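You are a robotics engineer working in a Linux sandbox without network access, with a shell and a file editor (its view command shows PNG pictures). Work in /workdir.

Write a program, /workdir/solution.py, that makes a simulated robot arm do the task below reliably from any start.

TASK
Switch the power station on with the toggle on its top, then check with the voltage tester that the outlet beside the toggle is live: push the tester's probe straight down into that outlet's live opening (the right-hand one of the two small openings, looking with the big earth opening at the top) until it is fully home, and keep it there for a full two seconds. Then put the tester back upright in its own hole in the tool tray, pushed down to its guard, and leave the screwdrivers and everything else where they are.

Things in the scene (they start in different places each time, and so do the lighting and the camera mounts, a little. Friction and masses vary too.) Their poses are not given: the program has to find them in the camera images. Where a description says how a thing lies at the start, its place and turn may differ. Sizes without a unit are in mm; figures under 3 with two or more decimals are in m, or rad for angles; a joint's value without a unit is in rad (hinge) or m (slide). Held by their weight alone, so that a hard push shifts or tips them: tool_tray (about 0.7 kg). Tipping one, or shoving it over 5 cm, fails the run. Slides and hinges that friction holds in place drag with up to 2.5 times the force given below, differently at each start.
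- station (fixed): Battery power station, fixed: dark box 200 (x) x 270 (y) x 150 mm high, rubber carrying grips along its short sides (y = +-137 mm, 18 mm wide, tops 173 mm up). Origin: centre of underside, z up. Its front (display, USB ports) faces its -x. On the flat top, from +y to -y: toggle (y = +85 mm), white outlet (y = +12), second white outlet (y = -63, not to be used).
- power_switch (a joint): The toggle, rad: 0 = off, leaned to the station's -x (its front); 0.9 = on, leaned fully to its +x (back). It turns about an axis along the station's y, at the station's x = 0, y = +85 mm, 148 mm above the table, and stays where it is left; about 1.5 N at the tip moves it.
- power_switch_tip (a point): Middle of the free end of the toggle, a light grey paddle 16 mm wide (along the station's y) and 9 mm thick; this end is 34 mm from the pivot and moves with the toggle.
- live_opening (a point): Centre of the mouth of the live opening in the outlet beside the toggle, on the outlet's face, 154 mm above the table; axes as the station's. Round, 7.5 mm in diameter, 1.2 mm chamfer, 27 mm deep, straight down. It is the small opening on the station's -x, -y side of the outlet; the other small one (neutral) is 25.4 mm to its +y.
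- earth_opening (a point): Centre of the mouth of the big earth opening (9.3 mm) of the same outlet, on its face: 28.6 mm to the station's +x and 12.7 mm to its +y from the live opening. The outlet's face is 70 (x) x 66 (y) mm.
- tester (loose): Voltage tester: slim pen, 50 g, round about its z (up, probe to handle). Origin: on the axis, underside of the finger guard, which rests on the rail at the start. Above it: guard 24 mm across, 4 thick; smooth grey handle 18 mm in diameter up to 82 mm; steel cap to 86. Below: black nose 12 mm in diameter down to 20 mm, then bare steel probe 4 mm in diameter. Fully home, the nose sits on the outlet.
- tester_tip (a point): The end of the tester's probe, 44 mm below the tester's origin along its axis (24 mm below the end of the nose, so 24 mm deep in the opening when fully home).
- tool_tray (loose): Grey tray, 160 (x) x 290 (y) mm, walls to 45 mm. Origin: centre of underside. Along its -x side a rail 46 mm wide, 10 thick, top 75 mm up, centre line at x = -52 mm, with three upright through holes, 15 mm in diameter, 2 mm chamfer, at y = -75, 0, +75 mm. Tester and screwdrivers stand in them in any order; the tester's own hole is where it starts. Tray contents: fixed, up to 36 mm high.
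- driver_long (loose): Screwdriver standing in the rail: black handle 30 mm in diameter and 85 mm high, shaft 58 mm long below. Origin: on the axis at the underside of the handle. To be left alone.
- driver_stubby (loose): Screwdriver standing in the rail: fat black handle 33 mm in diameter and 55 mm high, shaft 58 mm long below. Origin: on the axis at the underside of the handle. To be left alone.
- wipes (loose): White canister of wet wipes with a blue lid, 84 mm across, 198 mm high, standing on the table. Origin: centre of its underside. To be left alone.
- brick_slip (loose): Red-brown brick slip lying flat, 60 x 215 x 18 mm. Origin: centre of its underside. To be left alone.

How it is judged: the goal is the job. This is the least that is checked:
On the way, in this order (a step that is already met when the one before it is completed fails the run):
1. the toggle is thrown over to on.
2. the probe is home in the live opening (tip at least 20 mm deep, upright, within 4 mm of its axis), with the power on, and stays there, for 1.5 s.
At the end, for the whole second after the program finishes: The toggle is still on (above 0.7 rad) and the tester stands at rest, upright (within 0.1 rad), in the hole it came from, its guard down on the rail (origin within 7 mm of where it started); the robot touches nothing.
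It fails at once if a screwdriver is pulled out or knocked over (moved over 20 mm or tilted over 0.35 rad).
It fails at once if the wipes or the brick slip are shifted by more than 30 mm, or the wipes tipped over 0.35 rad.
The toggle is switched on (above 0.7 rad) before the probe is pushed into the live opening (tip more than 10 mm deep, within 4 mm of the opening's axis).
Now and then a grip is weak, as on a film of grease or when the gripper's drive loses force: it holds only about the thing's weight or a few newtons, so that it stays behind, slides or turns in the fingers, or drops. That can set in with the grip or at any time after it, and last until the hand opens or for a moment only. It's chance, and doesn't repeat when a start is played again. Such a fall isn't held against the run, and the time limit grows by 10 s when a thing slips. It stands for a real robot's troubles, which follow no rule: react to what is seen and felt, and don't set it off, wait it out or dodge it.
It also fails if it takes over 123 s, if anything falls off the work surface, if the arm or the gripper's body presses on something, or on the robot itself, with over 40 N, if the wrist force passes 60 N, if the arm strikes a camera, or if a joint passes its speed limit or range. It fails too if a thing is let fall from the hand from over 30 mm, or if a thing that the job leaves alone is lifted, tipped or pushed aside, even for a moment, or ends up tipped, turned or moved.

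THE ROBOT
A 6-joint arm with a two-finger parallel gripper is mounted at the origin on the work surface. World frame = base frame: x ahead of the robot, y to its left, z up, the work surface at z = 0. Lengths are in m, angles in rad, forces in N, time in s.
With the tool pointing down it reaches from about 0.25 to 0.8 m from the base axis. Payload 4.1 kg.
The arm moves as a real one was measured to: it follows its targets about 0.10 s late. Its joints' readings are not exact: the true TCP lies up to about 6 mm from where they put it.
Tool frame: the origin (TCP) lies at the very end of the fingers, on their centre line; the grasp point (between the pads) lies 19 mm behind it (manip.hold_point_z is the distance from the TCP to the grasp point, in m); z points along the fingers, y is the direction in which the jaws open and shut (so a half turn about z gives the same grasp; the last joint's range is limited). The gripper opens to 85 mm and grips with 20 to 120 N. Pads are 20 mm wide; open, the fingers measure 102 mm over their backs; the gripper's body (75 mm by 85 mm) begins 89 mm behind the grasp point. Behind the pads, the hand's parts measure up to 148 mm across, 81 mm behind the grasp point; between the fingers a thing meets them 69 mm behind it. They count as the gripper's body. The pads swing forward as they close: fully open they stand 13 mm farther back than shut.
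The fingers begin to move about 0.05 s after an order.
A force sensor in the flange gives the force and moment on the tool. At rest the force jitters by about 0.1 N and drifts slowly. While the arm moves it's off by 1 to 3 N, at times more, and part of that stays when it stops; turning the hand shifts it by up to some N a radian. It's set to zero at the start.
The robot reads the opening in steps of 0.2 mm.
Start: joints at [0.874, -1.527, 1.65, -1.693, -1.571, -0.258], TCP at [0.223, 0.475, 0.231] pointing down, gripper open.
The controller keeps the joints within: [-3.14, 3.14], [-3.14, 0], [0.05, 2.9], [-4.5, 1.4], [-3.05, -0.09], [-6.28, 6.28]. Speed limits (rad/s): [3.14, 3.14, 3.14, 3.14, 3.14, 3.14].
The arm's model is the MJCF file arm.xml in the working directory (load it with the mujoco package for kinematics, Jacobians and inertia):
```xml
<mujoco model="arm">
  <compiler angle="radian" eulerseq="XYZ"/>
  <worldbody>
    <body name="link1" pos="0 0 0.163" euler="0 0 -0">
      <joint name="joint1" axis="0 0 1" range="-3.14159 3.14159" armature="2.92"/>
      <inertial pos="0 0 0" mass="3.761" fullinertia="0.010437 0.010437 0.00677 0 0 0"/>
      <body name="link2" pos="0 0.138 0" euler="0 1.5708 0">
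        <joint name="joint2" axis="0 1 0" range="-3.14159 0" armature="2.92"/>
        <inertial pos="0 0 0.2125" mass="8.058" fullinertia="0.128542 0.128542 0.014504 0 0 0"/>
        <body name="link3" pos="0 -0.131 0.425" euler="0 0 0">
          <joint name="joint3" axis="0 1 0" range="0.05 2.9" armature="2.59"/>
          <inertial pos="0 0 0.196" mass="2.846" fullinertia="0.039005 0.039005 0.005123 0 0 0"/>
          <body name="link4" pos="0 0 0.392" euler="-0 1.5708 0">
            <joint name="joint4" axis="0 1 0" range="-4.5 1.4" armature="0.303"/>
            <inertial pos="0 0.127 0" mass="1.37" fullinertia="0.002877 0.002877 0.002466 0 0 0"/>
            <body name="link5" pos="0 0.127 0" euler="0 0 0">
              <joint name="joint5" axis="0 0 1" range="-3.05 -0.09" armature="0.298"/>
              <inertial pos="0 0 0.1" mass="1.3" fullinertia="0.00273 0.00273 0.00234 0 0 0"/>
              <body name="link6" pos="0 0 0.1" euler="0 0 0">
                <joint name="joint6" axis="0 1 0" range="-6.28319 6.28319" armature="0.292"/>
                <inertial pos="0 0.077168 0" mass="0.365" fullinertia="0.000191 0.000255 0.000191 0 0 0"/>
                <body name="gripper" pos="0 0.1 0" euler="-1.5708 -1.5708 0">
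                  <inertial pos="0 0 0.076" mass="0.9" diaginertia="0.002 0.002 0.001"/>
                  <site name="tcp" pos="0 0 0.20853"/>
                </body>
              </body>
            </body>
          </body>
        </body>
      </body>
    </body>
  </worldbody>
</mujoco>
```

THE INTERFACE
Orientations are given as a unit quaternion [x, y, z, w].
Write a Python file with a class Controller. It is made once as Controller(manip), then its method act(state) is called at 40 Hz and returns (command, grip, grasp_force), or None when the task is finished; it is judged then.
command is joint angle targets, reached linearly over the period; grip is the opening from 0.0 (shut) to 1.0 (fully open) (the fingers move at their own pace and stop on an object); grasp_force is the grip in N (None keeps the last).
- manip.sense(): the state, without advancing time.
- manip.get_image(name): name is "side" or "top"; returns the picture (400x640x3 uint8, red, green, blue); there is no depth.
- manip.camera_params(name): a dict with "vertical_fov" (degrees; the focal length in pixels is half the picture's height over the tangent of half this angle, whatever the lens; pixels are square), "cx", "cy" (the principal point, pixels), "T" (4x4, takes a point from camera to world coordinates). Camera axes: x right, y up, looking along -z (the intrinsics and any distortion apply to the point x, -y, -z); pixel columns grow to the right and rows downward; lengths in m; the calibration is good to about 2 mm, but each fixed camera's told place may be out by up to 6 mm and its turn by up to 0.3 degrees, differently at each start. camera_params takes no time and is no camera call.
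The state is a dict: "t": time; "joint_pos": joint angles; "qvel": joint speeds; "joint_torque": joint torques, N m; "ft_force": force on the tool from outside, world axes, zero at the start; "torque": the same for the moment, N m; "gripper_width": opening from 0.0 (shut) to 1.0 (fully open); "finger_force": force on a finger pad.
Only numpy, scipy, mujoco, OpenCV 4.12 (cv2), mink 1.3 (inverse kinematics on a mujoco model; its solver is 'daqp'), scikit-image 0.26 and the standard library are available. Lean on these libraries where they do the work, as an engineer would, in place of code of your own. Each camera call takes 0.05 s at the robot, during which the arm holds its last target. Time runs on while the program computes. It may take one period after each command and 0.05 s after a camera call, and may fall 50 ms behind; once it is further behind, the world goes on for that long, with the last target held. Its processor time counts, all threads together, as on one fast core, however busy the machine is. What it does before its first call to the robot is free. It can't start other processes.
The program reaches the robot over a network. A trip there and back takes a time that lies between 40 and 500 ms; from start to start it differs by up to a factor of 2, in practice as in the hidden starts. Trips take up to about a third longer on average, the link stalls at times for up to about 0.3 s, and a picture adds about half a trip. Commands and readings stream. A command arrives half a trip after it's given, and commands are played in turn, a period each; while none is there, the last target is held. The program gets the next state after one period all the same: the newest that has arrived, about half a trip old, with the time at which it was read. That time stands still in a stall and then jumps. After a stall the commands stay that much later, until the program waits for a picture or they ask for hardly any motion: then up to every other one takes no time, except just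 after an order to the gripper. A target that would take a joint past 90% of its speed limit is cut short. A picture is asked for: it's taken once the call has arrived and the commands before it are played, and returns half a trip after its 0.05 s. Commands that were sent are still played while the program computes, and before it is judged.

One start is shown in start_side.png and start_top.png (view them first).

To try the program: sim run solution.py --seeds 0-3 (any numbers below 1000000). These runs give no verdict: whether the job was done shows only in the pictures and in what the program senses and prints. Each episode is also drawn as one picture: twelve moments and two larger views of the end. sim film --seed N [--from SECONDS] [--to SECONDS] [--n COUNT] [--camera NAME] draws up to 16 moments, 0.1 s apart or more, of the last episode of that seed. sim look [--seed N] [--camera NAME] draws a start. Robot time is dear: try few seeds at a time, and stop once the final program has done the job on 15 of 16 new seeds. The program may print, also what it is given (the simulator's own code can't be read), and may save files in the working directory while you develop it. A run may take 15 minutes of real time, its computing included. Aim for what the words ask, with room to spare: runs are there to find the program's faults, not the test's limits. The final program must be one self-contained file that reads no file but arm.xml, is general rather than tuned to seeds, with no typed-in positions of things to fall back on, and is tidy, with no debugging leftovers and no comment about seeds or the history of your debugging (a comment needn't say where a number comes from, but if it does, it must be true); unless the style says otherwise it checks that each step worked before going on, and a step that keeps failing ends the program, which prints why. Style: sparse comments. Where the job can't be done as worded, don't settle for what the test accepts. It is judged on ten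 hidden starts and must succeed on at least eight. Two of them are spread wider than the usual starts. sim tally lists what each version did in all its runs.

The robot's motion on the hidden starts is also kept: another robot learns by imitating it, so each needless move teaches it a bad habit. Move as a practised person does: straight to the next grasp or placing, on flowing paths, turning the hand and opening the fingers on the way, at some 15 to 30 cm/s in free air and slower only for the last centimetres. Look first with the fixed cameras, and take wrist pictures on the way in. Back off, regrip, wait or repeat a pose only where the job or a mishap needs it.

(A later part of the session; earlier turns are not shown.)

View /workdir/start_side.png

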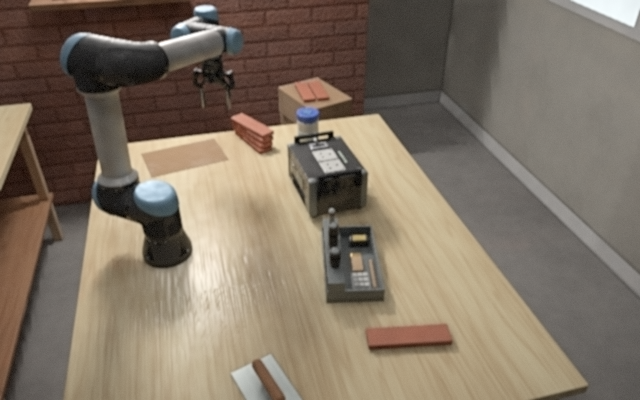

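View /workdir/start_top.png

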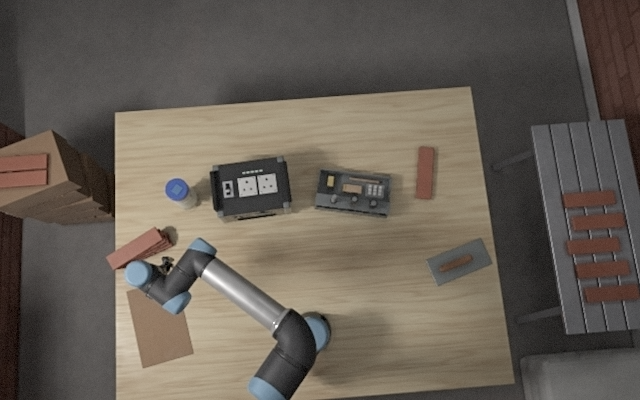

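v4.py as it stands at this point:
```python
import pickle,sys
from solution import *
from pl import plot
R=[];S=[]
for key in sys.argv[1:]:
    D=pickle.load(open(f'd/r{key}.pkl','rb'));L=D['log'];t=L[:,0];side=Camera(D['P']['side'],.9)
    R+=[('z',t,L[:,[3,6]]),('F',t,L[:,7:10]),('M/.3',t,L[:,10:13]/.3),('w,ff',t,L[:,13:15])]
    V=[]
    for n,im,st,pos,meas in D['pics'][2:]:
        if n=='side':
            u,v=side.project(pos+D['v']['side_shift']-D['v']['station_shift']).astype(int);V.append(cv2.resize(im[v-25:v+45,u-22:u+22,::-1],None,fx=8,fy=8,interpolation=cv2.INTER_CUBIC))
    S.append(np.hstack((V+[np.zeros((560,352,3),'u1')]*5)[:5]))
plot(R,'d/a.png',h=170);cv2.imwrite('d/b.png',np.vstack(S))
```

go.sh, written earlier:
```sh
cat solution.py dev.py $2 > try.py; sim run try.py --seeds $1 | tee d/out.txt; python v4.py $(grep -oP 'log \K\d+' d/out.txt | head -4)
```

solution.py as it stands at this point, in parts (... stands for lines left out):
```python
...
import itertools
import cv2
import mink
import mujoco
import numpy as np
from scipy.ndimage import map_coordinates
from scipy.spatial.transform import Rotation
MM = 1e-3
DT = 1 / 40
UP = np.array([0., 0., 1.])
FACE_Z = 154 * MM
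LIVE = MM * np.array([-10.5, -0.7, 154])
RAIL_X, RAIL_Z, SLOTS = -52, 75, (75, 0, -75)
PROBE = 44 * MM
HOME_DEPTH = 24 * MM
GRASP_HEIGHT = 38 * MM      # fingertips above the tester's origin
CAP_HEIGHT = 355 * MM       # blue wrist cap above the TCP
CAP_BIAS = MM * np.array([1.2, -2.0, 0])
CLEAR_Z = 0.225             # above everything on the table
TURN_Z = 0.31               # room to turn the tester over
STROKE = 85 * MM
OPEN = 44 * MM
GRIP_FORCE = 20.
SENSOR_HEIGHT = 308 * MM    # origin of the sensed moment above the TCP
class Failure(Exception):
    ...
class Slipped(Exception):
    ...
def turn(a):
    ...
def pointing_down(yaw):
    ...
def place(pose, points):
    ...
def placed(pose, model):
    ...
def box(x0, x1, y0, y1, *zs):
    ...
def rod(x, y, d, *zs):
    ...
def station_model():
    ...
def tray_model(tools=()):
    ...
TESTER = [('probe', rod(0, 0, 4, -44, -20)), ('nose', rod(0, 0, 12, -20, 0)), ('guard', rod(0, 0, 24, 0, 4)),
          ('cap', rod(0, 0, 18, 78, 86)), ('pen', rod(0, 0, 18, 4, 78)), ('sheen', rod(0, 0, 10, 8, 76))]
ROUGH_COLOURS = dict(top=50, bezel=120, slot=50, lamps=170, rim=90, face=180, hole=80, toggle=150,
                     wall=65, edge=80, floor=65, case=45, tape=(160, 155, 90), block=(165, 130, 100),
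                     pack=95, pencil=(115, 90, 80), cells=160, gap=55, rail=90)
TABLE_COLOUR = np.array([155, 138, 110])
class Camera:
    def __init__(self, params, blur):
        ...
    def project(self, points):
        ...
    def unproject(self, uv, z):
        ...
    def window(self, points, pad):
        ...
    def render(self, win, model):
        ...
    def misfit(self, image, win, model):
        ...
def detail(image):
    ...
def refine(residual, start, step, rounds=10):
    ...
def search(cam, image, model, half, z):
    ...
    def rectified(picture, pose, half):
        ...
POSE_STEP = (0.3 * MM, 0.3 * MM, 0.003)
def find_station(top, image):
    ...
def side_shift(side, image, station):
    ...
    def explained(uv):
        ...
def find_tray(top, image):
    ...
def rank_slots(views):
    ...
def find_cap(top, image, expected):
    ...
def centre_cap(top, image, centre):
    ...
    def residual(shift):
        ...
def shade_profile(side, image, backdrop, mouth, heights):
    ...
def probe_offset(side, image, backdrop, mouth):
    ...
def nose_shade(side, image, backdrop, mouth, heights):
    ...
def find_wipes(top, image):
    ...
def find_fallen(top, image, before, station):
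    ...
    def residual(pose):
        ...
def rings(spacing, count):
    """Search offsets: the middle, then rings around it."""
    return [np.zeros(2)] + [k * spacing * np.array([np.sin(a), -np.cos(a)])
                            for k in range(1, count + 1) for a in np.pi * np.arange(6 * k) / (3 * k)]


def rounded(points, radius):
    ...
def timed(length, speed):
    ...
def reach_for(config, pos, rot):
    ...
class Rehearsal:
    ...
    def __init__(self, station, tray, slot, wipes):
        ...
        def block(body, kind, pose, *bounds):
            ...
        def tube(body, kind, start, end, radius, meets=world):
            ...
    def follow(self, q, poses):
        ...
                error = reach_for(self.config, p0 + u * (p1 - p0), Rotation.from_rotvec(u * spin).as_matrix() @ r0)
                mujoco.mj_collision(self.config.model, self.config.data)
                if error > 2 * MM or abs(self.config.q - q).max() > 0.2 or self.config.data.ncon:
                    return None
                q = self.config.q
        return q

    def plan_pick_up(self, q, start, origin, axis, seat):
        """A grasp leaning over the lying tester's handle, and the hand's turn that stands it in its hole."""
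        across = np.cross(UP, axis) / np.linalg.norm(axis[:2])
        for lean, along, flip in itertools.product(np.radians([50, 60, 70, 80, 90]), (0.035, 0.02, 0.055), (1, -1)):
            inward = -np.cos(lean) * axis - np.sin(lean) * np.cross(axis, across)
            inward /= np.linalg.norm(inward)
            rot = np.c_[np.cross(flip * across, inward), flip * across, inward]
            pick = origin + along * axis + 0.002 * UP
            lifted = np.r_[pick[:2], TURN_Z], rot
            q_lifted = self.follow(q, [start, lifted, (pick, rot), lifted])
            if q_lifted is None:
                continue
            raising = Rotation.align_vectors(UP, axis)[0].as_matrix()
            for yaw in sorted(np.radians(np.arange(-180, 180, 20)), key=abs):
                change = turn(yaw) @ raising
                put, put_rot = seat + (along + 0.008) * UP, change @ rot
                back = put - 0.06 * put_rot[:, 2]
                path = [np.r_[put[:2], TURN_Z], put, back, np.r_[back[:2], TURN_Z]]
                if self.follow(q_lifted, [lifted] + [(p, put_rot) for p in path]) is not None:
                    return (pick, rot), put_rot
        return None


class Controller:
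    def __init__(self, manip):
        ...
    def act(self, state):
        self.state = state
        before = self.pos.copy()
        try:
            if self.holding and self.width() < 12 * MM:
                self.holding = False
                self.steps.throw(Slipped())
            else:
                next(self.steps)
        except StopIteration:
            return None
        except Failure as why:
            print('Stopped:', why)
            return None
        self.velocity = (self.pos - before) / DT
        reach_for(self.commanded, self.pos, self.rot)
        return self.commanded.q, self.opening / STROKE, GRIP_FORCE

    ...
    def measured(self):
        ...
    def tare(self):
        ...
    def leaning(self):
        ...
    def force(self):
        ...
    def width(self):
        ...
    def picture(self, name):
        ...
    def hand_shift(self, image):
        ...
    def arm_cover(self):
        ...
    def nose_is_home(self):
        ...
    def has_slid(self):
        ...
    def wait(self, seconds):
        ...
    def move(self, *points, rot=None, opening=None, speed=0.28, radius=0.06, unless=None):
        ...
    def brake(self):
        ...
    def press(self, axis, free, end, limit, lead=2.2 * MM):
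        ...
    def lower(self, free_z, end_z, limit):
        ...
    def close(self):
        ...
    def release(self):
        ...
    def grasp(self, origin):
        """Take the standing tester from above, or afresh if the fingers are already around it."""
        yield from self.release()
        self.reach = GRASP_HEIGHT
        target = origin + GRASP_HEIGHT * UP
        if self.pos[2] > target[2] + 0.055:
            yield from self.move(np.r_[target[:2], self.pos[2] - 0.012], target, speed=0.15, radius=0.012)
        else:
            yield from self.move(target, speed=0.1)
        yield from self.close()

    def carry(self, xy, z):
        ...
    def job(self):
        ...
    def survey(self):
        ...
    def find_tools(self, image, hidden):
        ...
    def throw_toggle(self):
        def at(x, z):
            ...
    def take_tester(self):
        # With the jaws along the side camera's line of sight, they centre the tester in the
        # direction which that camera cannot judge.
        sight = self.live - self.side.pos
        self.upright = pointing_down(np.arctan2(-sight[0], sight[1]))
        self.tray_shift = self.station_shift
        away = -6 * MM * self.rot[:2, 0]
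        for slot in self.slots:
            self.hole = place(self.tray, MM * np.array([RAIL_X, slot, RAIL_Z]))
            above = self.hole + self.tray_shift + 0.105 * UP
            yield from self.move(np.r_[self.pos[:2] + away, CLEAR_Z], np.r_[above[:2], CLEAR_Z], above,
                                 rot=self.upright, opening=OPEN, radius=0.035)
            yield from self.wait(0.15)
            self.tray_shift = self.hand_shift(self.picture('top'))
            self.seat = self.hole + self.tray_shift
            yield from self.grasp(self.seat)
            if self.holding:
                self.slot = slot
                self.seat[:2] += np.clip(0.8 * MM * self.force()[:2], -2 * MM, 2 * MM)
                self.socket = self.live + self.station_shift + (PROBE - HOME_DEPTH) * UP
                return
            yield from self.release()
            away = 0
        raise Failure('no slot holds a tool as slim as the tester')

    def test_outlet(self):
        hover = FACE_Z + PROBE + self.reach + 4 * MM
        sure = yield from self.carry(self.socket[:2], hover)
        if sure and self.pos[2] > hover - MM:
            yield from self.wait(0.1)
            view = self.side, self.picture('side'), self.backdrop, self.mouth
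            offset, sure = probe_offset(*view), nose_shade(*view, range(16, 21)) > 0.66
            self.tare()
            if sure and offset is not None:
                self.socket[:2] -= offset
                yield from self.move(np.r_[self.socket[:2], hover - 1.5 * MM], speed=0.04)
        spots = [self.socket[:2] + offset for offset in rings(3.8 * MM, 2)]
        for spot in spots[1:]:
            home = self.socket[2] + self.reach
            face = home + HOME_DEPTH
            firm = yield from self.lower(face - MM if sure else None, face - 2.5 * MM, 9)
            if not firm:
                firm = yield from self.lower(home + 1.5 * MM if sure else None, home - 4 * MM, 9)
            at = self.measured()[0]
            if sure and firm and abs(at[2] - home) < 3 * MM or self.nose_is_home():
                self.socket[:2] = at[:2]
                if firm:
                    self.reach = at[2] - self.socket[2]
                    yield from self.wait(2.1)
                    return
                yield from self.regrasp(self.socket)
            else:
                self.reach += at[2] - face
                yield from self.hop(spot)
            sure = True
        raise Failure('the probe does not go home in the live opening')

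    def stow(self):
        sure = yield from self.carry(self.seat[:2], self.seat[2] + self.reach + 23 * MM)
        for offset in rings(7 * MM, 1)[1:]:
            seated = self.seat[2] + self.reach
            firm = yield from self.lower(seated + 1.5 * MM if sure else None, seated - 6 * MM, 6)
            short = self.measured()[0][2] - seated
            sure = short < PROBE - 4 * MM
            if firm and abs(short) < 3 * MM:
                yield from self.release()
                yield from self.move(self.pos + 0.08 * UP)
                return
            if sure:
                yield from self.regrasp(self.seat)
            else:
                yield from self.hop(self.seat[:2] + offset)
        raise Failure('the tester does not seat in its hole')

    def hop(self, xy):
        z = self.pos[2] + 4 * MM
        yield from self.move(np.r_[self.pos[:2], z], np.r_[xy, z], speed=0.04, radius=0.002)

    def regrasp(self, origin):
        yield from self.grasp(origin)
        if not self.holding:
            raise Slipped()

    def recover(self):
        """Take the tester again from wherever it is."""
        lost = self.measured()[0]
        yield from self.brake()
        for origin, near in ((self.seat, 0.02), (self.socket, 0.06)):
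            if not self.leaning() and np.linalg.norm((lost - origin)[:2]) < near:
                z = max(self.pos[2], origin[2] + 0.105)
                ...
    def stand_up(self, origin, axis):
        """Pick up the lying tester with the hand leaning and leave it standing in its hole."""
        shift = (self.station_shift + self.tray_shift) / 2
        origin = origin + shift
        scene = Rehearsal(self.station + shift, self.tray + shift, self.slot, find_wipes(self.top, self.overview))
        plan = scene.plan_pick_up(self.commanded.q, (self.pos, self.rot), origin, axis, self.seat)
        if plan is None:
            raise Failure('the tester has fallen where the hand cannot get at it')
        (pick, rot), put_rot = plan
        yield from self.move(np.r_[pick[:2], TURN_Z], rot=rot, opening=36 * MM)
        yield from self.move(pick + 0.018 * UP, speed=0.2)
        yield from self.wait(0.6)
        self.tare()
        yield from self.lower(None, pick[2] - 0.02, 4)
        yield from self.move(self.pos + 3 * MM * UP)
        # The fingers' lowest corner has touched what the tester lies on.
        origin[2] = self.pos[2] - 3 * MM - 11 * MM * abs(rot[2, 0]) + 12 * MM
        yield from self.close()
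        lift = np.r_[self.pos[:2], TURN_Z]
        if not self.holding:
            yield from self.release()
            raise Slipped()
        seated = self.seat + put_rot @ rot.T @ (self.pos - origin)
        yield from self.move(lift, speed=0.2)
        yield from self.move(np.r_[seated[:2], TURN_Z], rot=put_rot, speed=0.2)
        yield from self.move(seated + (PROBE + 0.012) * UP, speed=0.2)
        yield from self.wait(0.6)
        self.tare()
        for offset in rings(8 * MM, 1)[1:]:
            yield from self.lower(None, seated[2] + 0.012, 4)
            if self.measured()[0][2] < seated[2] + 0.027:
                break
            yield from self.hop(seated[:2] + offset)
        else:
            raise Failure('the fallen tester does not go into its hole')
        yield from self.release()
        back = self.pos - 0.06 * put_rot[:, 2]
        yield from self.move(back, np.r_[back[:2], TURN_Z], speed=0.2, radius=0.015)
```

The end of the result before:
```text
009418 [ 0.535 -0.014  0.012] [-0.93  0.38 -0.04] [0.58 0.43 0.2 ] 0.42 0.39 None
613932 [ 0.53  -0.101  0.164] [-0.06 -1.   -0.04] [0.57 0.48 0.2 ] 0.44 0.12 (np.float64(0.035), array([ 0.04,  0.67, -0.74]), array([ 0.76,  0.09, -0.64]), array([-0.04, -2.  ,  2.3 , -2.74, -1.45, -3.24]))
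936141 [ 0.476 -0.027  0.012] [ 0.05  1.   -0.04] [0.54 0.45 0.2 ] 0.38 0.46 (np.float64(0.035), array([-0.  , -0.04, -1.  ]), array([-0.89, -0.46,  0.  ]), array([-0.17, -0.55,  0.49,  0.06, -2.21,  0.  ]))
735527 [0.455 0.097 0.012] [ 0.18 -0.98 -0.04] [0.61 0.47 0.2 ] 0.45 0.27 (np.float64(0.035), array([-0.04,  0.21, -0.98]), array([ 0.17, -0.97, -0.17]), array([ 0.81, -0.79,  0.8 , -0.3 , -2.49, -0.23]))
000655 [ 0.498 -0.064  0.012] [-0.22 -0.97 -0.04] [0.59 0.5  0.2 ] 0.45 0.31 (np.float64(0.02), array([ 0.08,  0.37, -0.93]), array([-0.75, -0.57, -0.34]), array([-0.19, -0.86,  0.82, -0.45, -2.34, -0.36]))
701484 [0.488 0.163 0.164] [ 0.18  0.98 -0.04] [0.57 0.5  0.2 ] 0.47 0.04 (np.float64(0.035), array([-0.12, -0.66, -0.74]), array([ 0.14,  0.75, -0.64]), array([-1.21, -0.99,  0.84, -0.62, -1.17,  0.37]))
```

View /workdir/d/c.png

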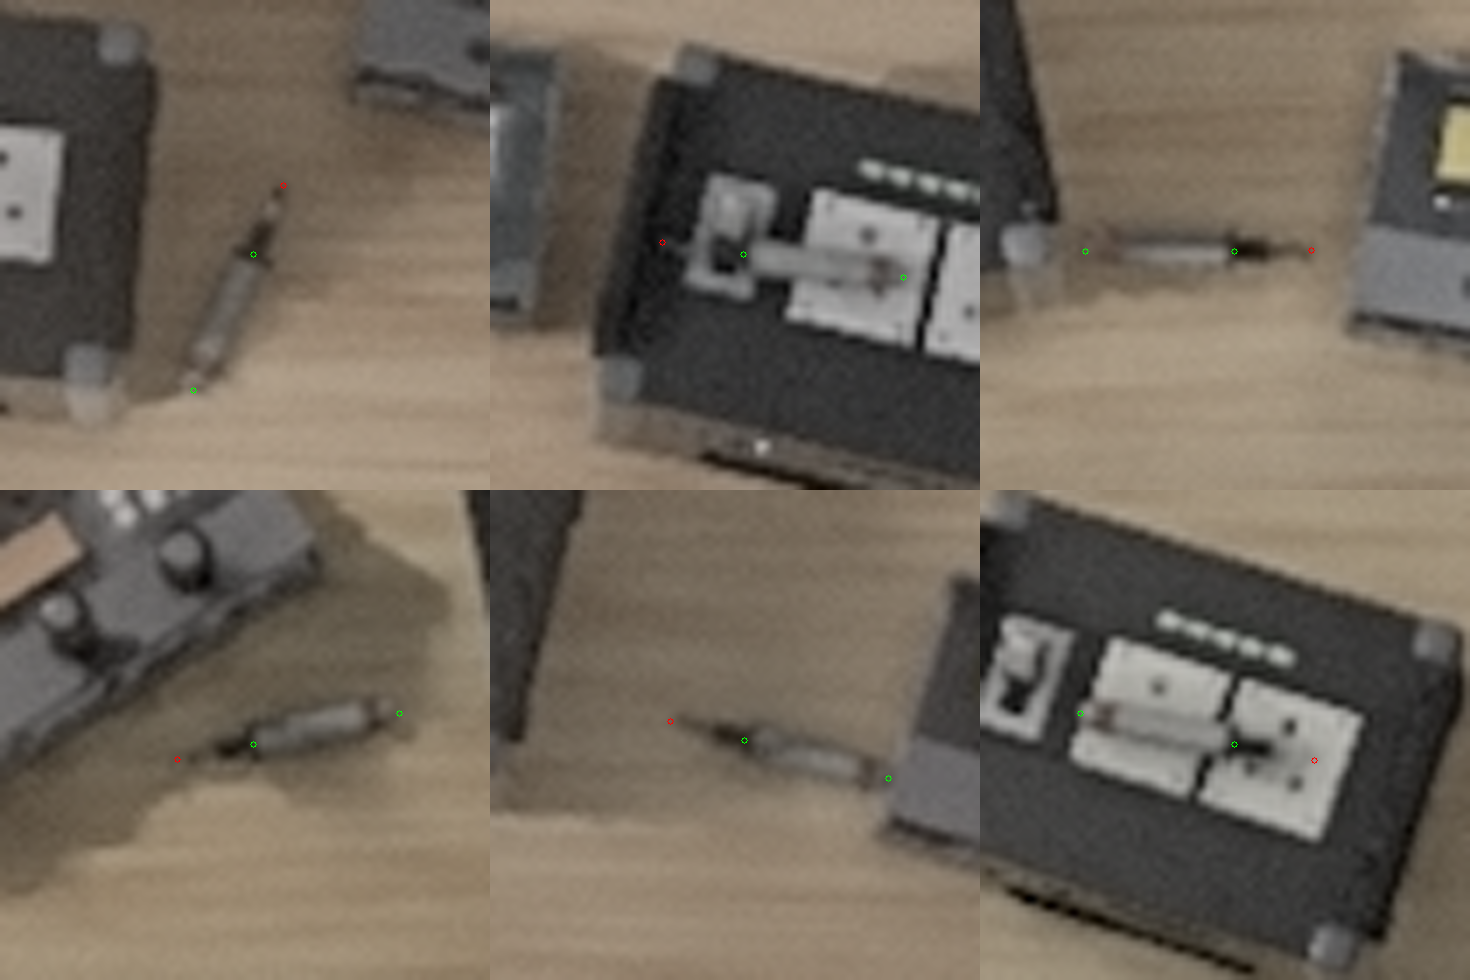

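```bash
cd /workdir; python - <<'E'
s=open('solution.py').read()
s=s.replace("def plan_pick_up(self, q, start, origin, axis, seat):","def plan_pick_up(self, q, start, origin, axis, seat, upright):")
s=s.replace("""                if self.follow(q_lifted, [lifted] + [(p, put_rot) for p in path]) is not None:""","""                if self.follow(q_lifted, [lifted, *((p, put_rot) for p in path), (path[0], upright)]) is not None:""")
s=s.replace("origin, axis, self.seat)","origin, axis, self.seat, self.upright)")
s=s.replace("""                change = turn(yaw) @ raising
                put, put_rot = seat + (along + 0.008) * UP, change @ rot""","""                put, put_rot = seat + (along + 0.008) * UP, turn(yaw) @ raising @ rot""")
open('solution.py','w').write(s)
E
bash go.sh 7-10 inj.py | grep -v shift
```

```text
seed 7: ran (78.85 s, 1.58 s of it while the program computed)
  peaks (forces smoothed over 0.04 s; joint_speed as a share of its limit): {'wrist_N': 58.58, 'joint_speed': 0.59}
  printed:
    fault [1, 1.5, 12, 19.5]
    close 10.75 16.9 [-0.1 -0.1  1.9]
    The tester slipped out of the fingers.
    lower 26.6 outlet True [ 10.6  40.7 -50. ] 38.0
    close 27.68 16.2 [  2.3   1.5 -19.6]
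    lower 38.6 rail True [ 0.4  0.1 21.2] 38.0
    close 46.11 16.9 [-0.2 -0.1  1.3]
    lower 50.3 outlet True [38.1 98.2 22.2] 38.0
    look False 0.99
    lower 51.8 outlet True [39.1 96.7 24. ] 36.2
    look False 0.99
    lower 53.1 outlet True [41.5 96.5 24. ] 36.1
    look False 1.0
    lower 54.6 outlet True [40.5 98.  24. ] 36.2
    look False 0.99
    lower 56.3 outlet True [37.1 99.7 23.9] 36.1
    look False 0.99
    lower 57.8 outlet True [34.7 99.9 24. ] 36.0
    look False 0.99
    lower 59.1 outlet True [35.7 98.4 24.1] 36.0
    look False 1.0
    lower 60.7 outlet True [40.2 95.1 24. ] 36.1
    look False 0.99
    lower 62.1 outlet True [43.3 94.5 24.1] 36.1
    look False 0.99
    lower 63.6 outlet True [45.  94.8 23.9] 36.2
    look False 1.0
    lower 65.0 outlet True [44.8 96.1 24. ] 36.1
    look False 0.99
    lower 66.5 outlet True [43.  97.9 24. ] 36.2
    look False 1.0
    lower 67.2 outlet True [43.1 97.8 23.7] 36.1
    look False 0.99
    lower 69.2 outlet False [ 35.9 101.7  21.5] 35.8
    lower 69.7 outlet True [ 36.1 101.7  20.4] 35.8
    look False 0.99
    lower 71.6 outlet False [ 32.7 102.   21.2] 32.2
    lower 72.0 outlet True [ 33.  101.9  19.8] 32.2
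    look False 0.99
    lower 72.7 outlet False [ 33.6 101.7  20.3] 28.0
    lower 73.3 outlet True [ 31.3 101.6  21.2] 28.0
    look False 1.0
    lower 74.2 outlet False [ 32.7 101.1  18.8] 25.3
    lower 74.9 outlet True [ 31.8 100.5  19.7] 25.3
    look False 0.99
    lower 75.8 outlet False [32.8 99.9 19.1] 21.0
    lower 76.5 outlet True [33.7 98.9 19.9] 21.0
    look False 1.0
    Stopped: the probe does not go home in the live opening
    log 613932
seed 8: ran (57.03 s, 1.88 s of it while the program computed)
  peaks (forces smoothed over 0.04 s; joint_speed as a share of its limit): {'wrist_N': 42.79, 'joint_speed': 0.51}
  printed:
    fault [2, 0.8, 12, 19.5]
    close 10.57 16.9 [-0.2  0.1  2.3]
    lower 14.9 outlet False [-0.  -0.  21.4] 38.0
    lower 16.3 outlet True [0.3 0.  0.6] 38.0
    The tester slipped out of the fingers.
    lower 34.0 outlet True [ -44.6 -243.5 -208.9] 38.6
    close 35.0 16.0 [ 16.6  -6.6 -39.1]
    lower 47.8 rail False [-5.2 -2.6 -6.6] 38.6
    close 54.01 16.9 [-0.2  0.1  2.7]
    lower 54.4 rail True [ 0.2 -0.1 -0.1] 38.0
    log 936141
seed 9: ran (46.06 s, 1.69 s of it while the program computed)
  peaks (forces smoothed over 0.04 s; joint_speed as a share of its limit): {'wrist_N': 55.64, 'joint_speed': 0.58}
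  printed:
    fault [1, 0.95, 12, 19.5]
    close 11.47 16.9 [-0.1  0.   2.2]
    The tester slipped out of the fingers.
    lower 26.6 outlet True [ -90.8  236.7 -209.1] 38.0
    close 27.62 16.0 [ 17.5   0.7 -45.3]
    lower 37.6 rail True [ 0.8 -5.2 25. ] 38.0
    lower 38.9 rail True [  1.  -12.9  25.4] 38.0
    lower 40.2 rail True [ 7.5 -9.2 25.4] 38.0
    lower 41.5 rail True [ 7.4 -1.5 25.4] 38.0
    lower 42.8 rail True [ 0.8  2.3 25.4] 38.0
    lower 44.1 rail True [-5.5 -1.5 25.2] 38.0
    Stopped: the fallen tester does not go into its hole
    log 735527
seed 10: ran (27.77 s, 1.76 s of it while the program computed)
  peaks (forces smoothed over 0.04 s; joint_speed as a share of its limit): {'wrist_N': 18.86, 'joint_speed': 0.37}
  printed:
    fault [2, 1.4, 12, 19.5]
    close 11.02 16.9 [-0.3 -2.2 -1. ]
    lower 15.6 outlet False [-0.   0.  21.4] 38.0
    lower 17.0 outlet True [ 0.3 -0.   0.4] 38.0
    The tester slipped out of the fingers.
    Stopped: the tester has fallen where the hand cannot get at it
    log 000655
seed 7 drawn, picture: /workdir/pics/film_42_7.png
seed 8 drawn, picture: /workdir/pics/film_42_8.png
seed 9 drawn, picture: /workdir/pics/film_42_9.png
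seed 10 drawn, picture: /workdir/pics/film_42_10.png
4 run
```

```bash
cd /workdir; sim film --seed 9 --from 25 --to 40 --n 12; python - <<'E'
import pickle,numpy as np
for k in('613932','735527','936141'):
    D=pickle.load(open(f'd/r{k}.pkl','rb'));print(D['pics'][-1][2]['joint_pos'].round(2))
E
python v4.py 735527 936141
```

```text
picture: /workdir/pics/part_0_9.png
[-0.37 -1.45  1.62 -1.76 -1.6  -6.28]
[ 0.87 -1.53  1.65 -1.69 -1.57 -0.26]
[ 0.87 -1.53  1.65 -1.69 -1.57 -0.26]
```

View /workdir/pics/part_0_9.png

View /workdir/d/a.png

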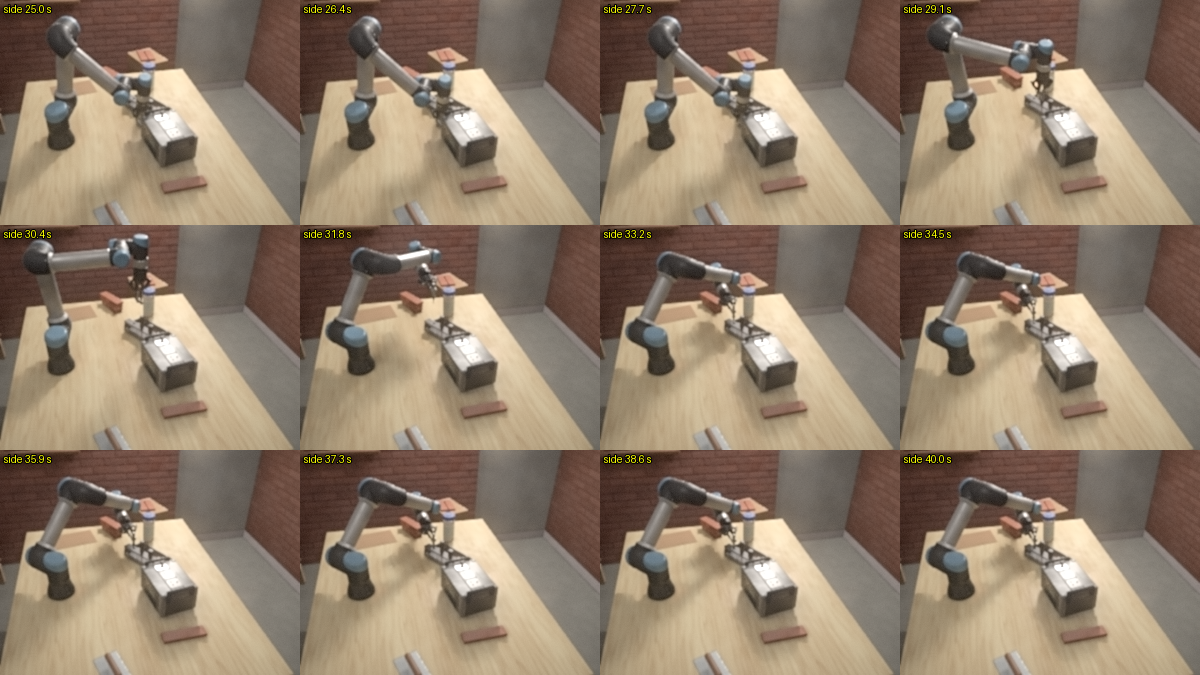

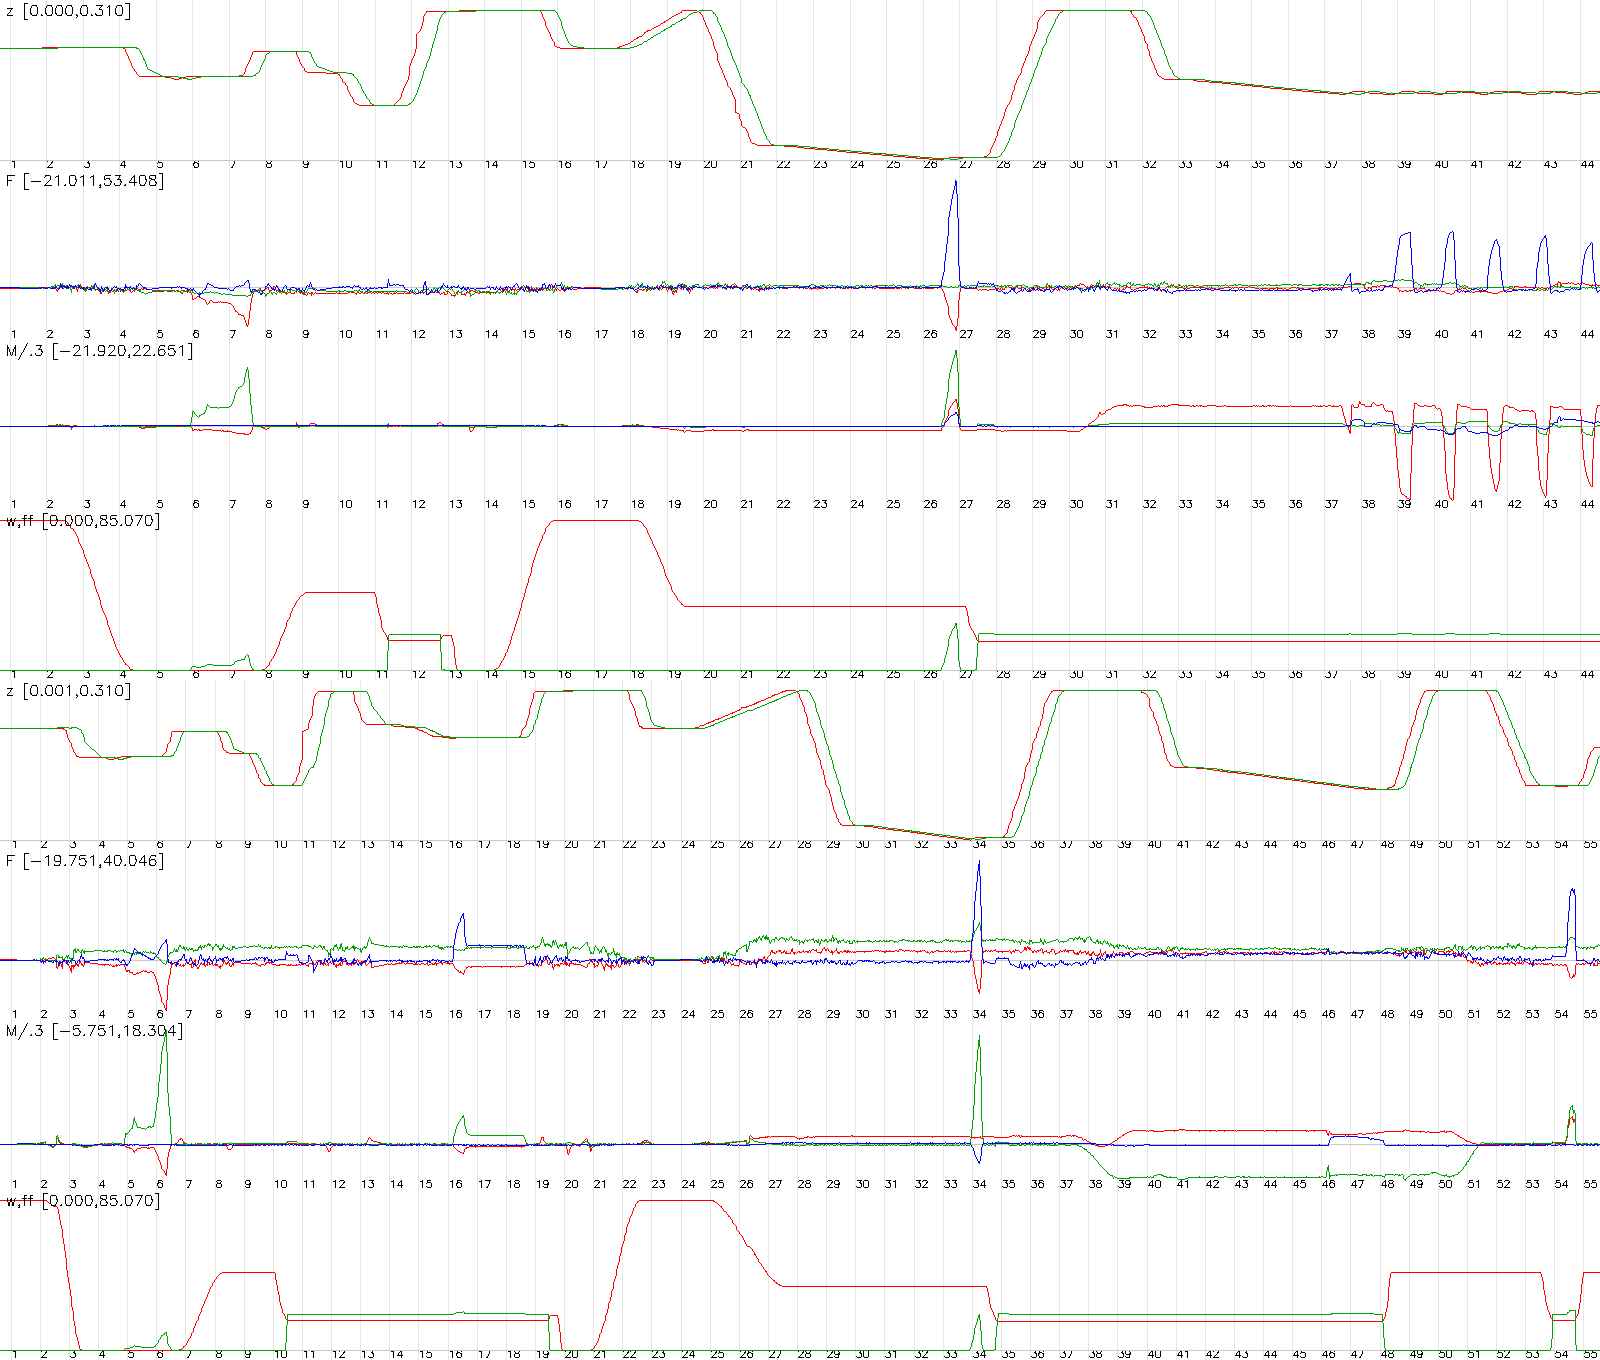

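```bash
cd /workdir; python - <<'E'
s=open('solution.py').read()
def rep(a,b):
    global s
    assert s.count(a)==1,a
    s=s.replace(a,b)
rep("""                if self.follow(q_lifted, [lifted, *((p, put_rot) for p in path), (path[0], upright)]) is not None:
""","""                q_end = self.follow(q_lifted, [lifted, *((p, put_rot) for p in path), (path[0], upright)])
                if q_end is not None and abs(q_end[5]) < np.pi:
""")
rep("""        yield from self.move(pick + 0.018 * UP, speed=0.2)""","""        yield from self.move(pick + 0.006 * UP, speed=0.15)""")
rep("yield from self.lower(None, pick[2] - 0.02, 4)","yield from self.press(-UP, -np.inf, 0.025 - pick[2], 4, lead=1.4 * MM)")
rep("seated[2] + 0.027:","seated[2] + 0.036:")
rep("""        reach_for(self.commanded, self.pos, self.rot)
""","")
rep("""                next(self.steps)
""","""                next(self.steps)
            if reach_for(self.commanded, self.pos, self.rot) > 5 * MM:
                raise Failure('the next pose is out of reach')
""")
open('solution.py','w').write(s)
E
cat > faults.json <<'E'
{"613932":[1,1.5,12,19.5],"936141":[1,0.0,10,19.0],"735527":[1,0.95,12,19.5],"000655":[2,0.0,10,19.0],"701484":[1,2.4,12,19.5]}
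E
bash go.sh 7-11 inj.py | grep -v shift
```

```text
seed 7: ran (60.0 s, 1.74 s of it while the program computed)
  peaks (forces smoothed over 0.04 s; joint_speed as a share of its limit): {'wrist_N': 25.4, 'joint_speed': 0.69}
  printed:
    fault [1, 1.5, 12, 19.5]
    close 10.93 16.9 [-0.2 -0.1  1.4]
    The tester slipped out of the fingers.
    close 28.26 16.4 [-0.5  0.6 -8.2]
    lower 39.1 rail True [ 0.6  0.1 21.8] 38.0
    close 44.61 16.9 [-0.2 -0.1  2.1]
    lower 49.0 outlet False [-0.   0.  21.5] 38.0
    lower 50.9 outlet True [ 0.2 -0.1 -0.6] 38.0
    lower 57.3 rail True [0.6 0.  0.4] 37.4
    log 613932
seed 8: ran (39.19 s, 1.06 s of it while the program computed)
  peaks (forces smoothed over 0.04 s; joint_speed as a share of its limit): {'wrist_N': 33.73, 'joint_speed': 0.3}
  printed:
    fault [1, 0.0, 10, 19.0]
    close 10.57 16.9 [-0.2  0.1  2.3]
    lower 20.4 outlet False [-0.  -0.  21.3] 38.0
    lower 22.0 outlet True [ 0.4  0.  12.4] 38.0
    look True 0.42
    lower 36.6 rail True [ 1.9 -0.2 -0.7] 50.4
    log 936141
seed 9: ran (62.0 s, 1.77 s of it while the program computed)
  peaks (forces smoothed over 0.04 s; joint_speed as a share of its limit): {'wrist_N': 30.14, 'joint_speed': 0.58}
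  printed:
    fault [1, 0.95, 12, 19.5]
    close 11.69 16.9 [-0.2  0.1 -0. ]
    The tester slipped out of the fingers.
    close 29.02 16.0 [  6.8   0.6 -17.8]
    lower 39.2 rail True [ 0.8 -5.4 25.2] 38.0
    close 46.13 16.9 [-0.   0.2  0.8]
    lower 50.7 outlet False [-0.   0.  21.3] 38.0
    lower 52.3 outlet True [ 0.2 -0.1  0.2] 38.0
    lower 59.3 rail True [ 0.8 -0.  -0.3] 38.2
    log 735527
seed 10: ran (35.13 s, 1.11 s of it while the program computed)
  peaks (forces smoothed over 0.04 s; joint_speed as a share of its limit): {'wrist_N': 34.68, 'joint_speed': 0.37}
  printed:
    fault [2, 0.0, 10, 19.0]
    close 11.12 16.9 [-0.3 -2.2  1. ]
    lower 15.6 outlet False [-0.   0.  21.4] 38.0
    lower 17.0 outlet True [ 0.2 -0.   0.5] 38.0
    lower 30.6 rail True [ 1.5 -0.2 10.6] 38.5
    close 32.04 16.9 [-0.2  0.2  0.7]
    lower 32.5 rail True [ 0.1 -0.1 -0.1] 38.0
    log 000655
seed 11: ran (55.32 s, 2.32 s of it while the program computed)
  peaks (forces smoothed over 0.04 s; joint_speed as a share of its limit): {'wrist_N': 18.5, 'joint_speed': 0.56}
  printed:
    fault [1, 2.4, 12, 19.5]
    close 11.62 16.9 [-0.2  0.1  2.3]
    The tester slipped out of the fingers.
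    look False 0.77
    close 27.84 16.0 [ 1.5 -1.3 -8.9]
    lower 38.6 rail True [ 0.   0.3 20.9] 38.0
    close 44.9 0.0 [-0.  -0.1  0.1]
    The tester slipped out of the fingers.
    close 47.48 0.0 [ 0.  -0.   0.5]
    Stopped: the tester has fallen where the hand cannot get at it
    log 701484
seed 7 drawn, picture: /workdir/pics/film_47_7.png
seed 8 drawn, picture: /workdir/pics/film_47_8.png
seed 9 drawn, picture: /workdir/pics/film_47_9.png
seed 10 drawn, picture: /workdir/pics/film_47_10.png
seed 11 drawn, picture: /workdir/pics/film_47_11.png
5 run
```

```bash
cd /workdir; sim film --seed 11 --from 38 --to 45 --n 6; python - <<'E'
import cv2,glob,os
f=max(glob.glob('pics/part_*_11.png'),key=os.path.getmtime);im=cv2.imread(f);print(im.shape);cv2.imwrite('d/c.png',cv2.resize(im,None,fx=1.6,fy=1.6,interpolation=cv2.INTER_CUBIC))
E
```

View /workdir/d/c.png

```text
picture: /workdir/pics/part_1_11.png
(600, 1200, 3)
```

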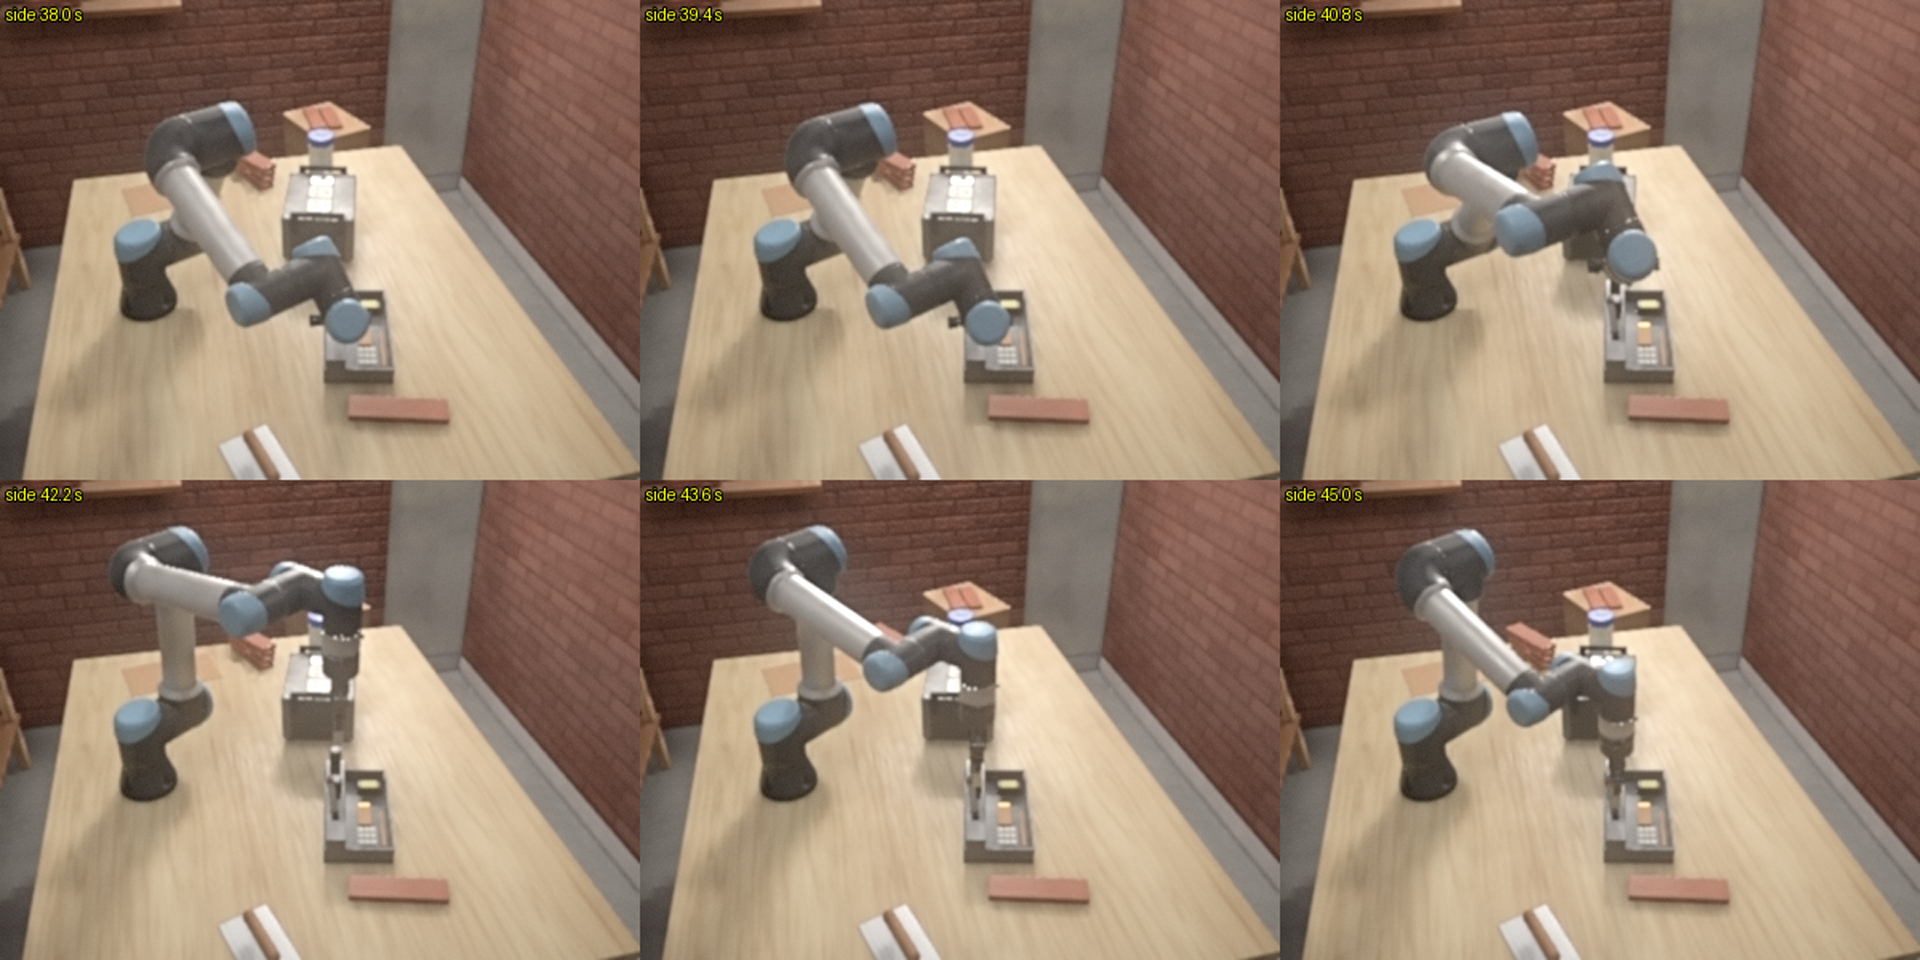

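```bash
cd /workdir; python - <<'E'
s=open('solution.py').read()
def rep(a,b):
    global s
    assert s.count(a)==1,a
    s=s.replace(a,b)
def between(a,b,new):
    global s
    i=s.index(a);j=s.index(b,i) if b else len(s);s=s[:i]+new+s[j:]
between("    def stow","    def hop",'''    def stow(self):
        sure = yield from self.carry(self.seat[:2], self.seat[2] + self.reach + 23 * MM)
        for _ in range(3):
            if (yield from self.seat_tester(self.seat + self.reach * UP, sure)):
                yield from self.release()
                yield from self.move(self.pos + 0.08 * UP)
                return
            yield from self.regrasp(self.seat)
            sure = True
        raise Failure('the tester does not seat in its hole')

    def seat_tester(self, seated, sure):
        """Lower the tester into its hole. True if the guard met the rail with the TCP at `seated`."""
        wide, fine = [seated[:2] + offset for offset in rings(7.5 * MM, 1)], None
        while True:
            firm = yield from self.lower(seated[2] + 1.5 * MM if sure else None, seated[2] - 6 * MM, 6)
            short = self.measured()[0][2] - seated[2]
            on_tip, on_nose = short > 36 * MM, 16 * MM < short <= 36 * MM
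            if on_tip and not wide:
                raise Failure('the probe does not find the hole in the rail')
            if on_nose and fine is None:
                fine = [self.pos[:2] + offset for offset in rings(3.5 * MM, 1)]
            if not (on_tip or on_nose and fine):
                return firm and abs(short) < 3 * MM
            yield from self.hop((wide if on_tip else fine).pop())
            sure = False

''')
between("        for offset in rings(8 * MM","        yield from self.release()\n        back","        yield from self.seat_tester(seated, sure=False)\n")
rep('''    """Search offsets: the middle, then rings around it."""
    return [np.zeros(2)] + [k * spacing * np.array([np.sin(a), -np.cos(a)])
                            for k in range(1, count + 1) for a in np.pi * np.arange(6 * k) / (3 * k)]''','''    return [k * spacing * np.array([np.sin(a), -np.cos(a)])
            for k in range(1, count + 1) for a in np.pi * np.arange(6 * k) / (3 * k)]''')
rep("""        spots = [self.socket[:2] + offset for offset in rings(3.8 * MM, 2)]
        for spot in spots[1:]:""","""        for spot in self.socket[:2] + rings(3.8 * MM, 2):""")
open('solution.py','w').write(s)
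E
cat >> inj.py <<'E'
    def arm_cover(s):
        m=super().arm_cover()
        if s.fault and s.fault[0]==2 and s.state['t']<1: m[:,325:]=True; print('tray masked')
        return m
E
cat > faults.json <<'E'
{"000655":[2,0.8,12,19.5],"701484":[1,2.4,12,19.5]}
E
bash go.sh 10-11 inj.py | grep -v shift
```

```text
seed 10: ran (59.58 s, 2.26 s of it while the program computed)
  peaks (forces smoothed over 0.04 s; joint_speed as a share of its limit): {'wrist_N': 29.55, 'joint_speed': 0.51}
  printed:
    fault [2, 0.8, 12, 19.5]
    tray masked
    close 11.8 16.9 [-0.4 -2.2  0.5]
    lower 16.3 outlet False [-0.  -0.  21.4] 38.0
    lower 17.6 outlet True [ 0.3 -0.   0.5] 38.0
    The tester slipped out of the fingers.
    close 37.1 16.0 [  5.4  -3.7 -14.3]
    lower 50.5 rail True [ -4.   -2.1 -10.9] 38.5
    close 56.55 16.9 [-0.3  0.   2.1]
    lower 57.0 rail True [ 0.1 -0.1 -0.1] 38.0
    log 000655
seed 11: ran (67.93 s, 1.51 s of it while the program computed)
  peaks (forces smoothed over 0.04 s; joint_speed as a share of its limit): {'wrist_N': 32.26, 'joint_speed': 0.56}
  printed:
    fault [1, 2.4, 12, 19.5]
    close 11.66 16.9 [-0.2  0.   2.2]
    The tester slipped out of the fingers.
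    look False 0.78
    close 28.09 16.0 [ 1.4 -1.  -8.4]
    lower 38.9 rail True [ 0.2  0.5 20.8] 38.0
    lower 40.0 rail True [-2.7 -1.2 21. ] 38.0
    lower 41.0 rail True [-2.8  2.2 20.9] 38.0
    lower 41.3 rail True [-2.7  2.2 20.9] 38.0
    lower 45.5 rail True [2.9 2.4 1.1] 38.0
    close 51.77 16.9 [-0.2 -0.   1.2]
    lower 56.6 outlet False [-0.   0.  21.5] 38.0
    lower 58.2 outlet True [ 0.3  0.  -0.3] 38.0
    lower 65.3 rail True [ 0.6 -0.3  0.1] 37.7
    log 701484
seed 10 drawn, picture: /workdir/pics/film_49_10.png
seed 11 drawn, picture: /workdir/pics/film_49_11.png
2 run
```

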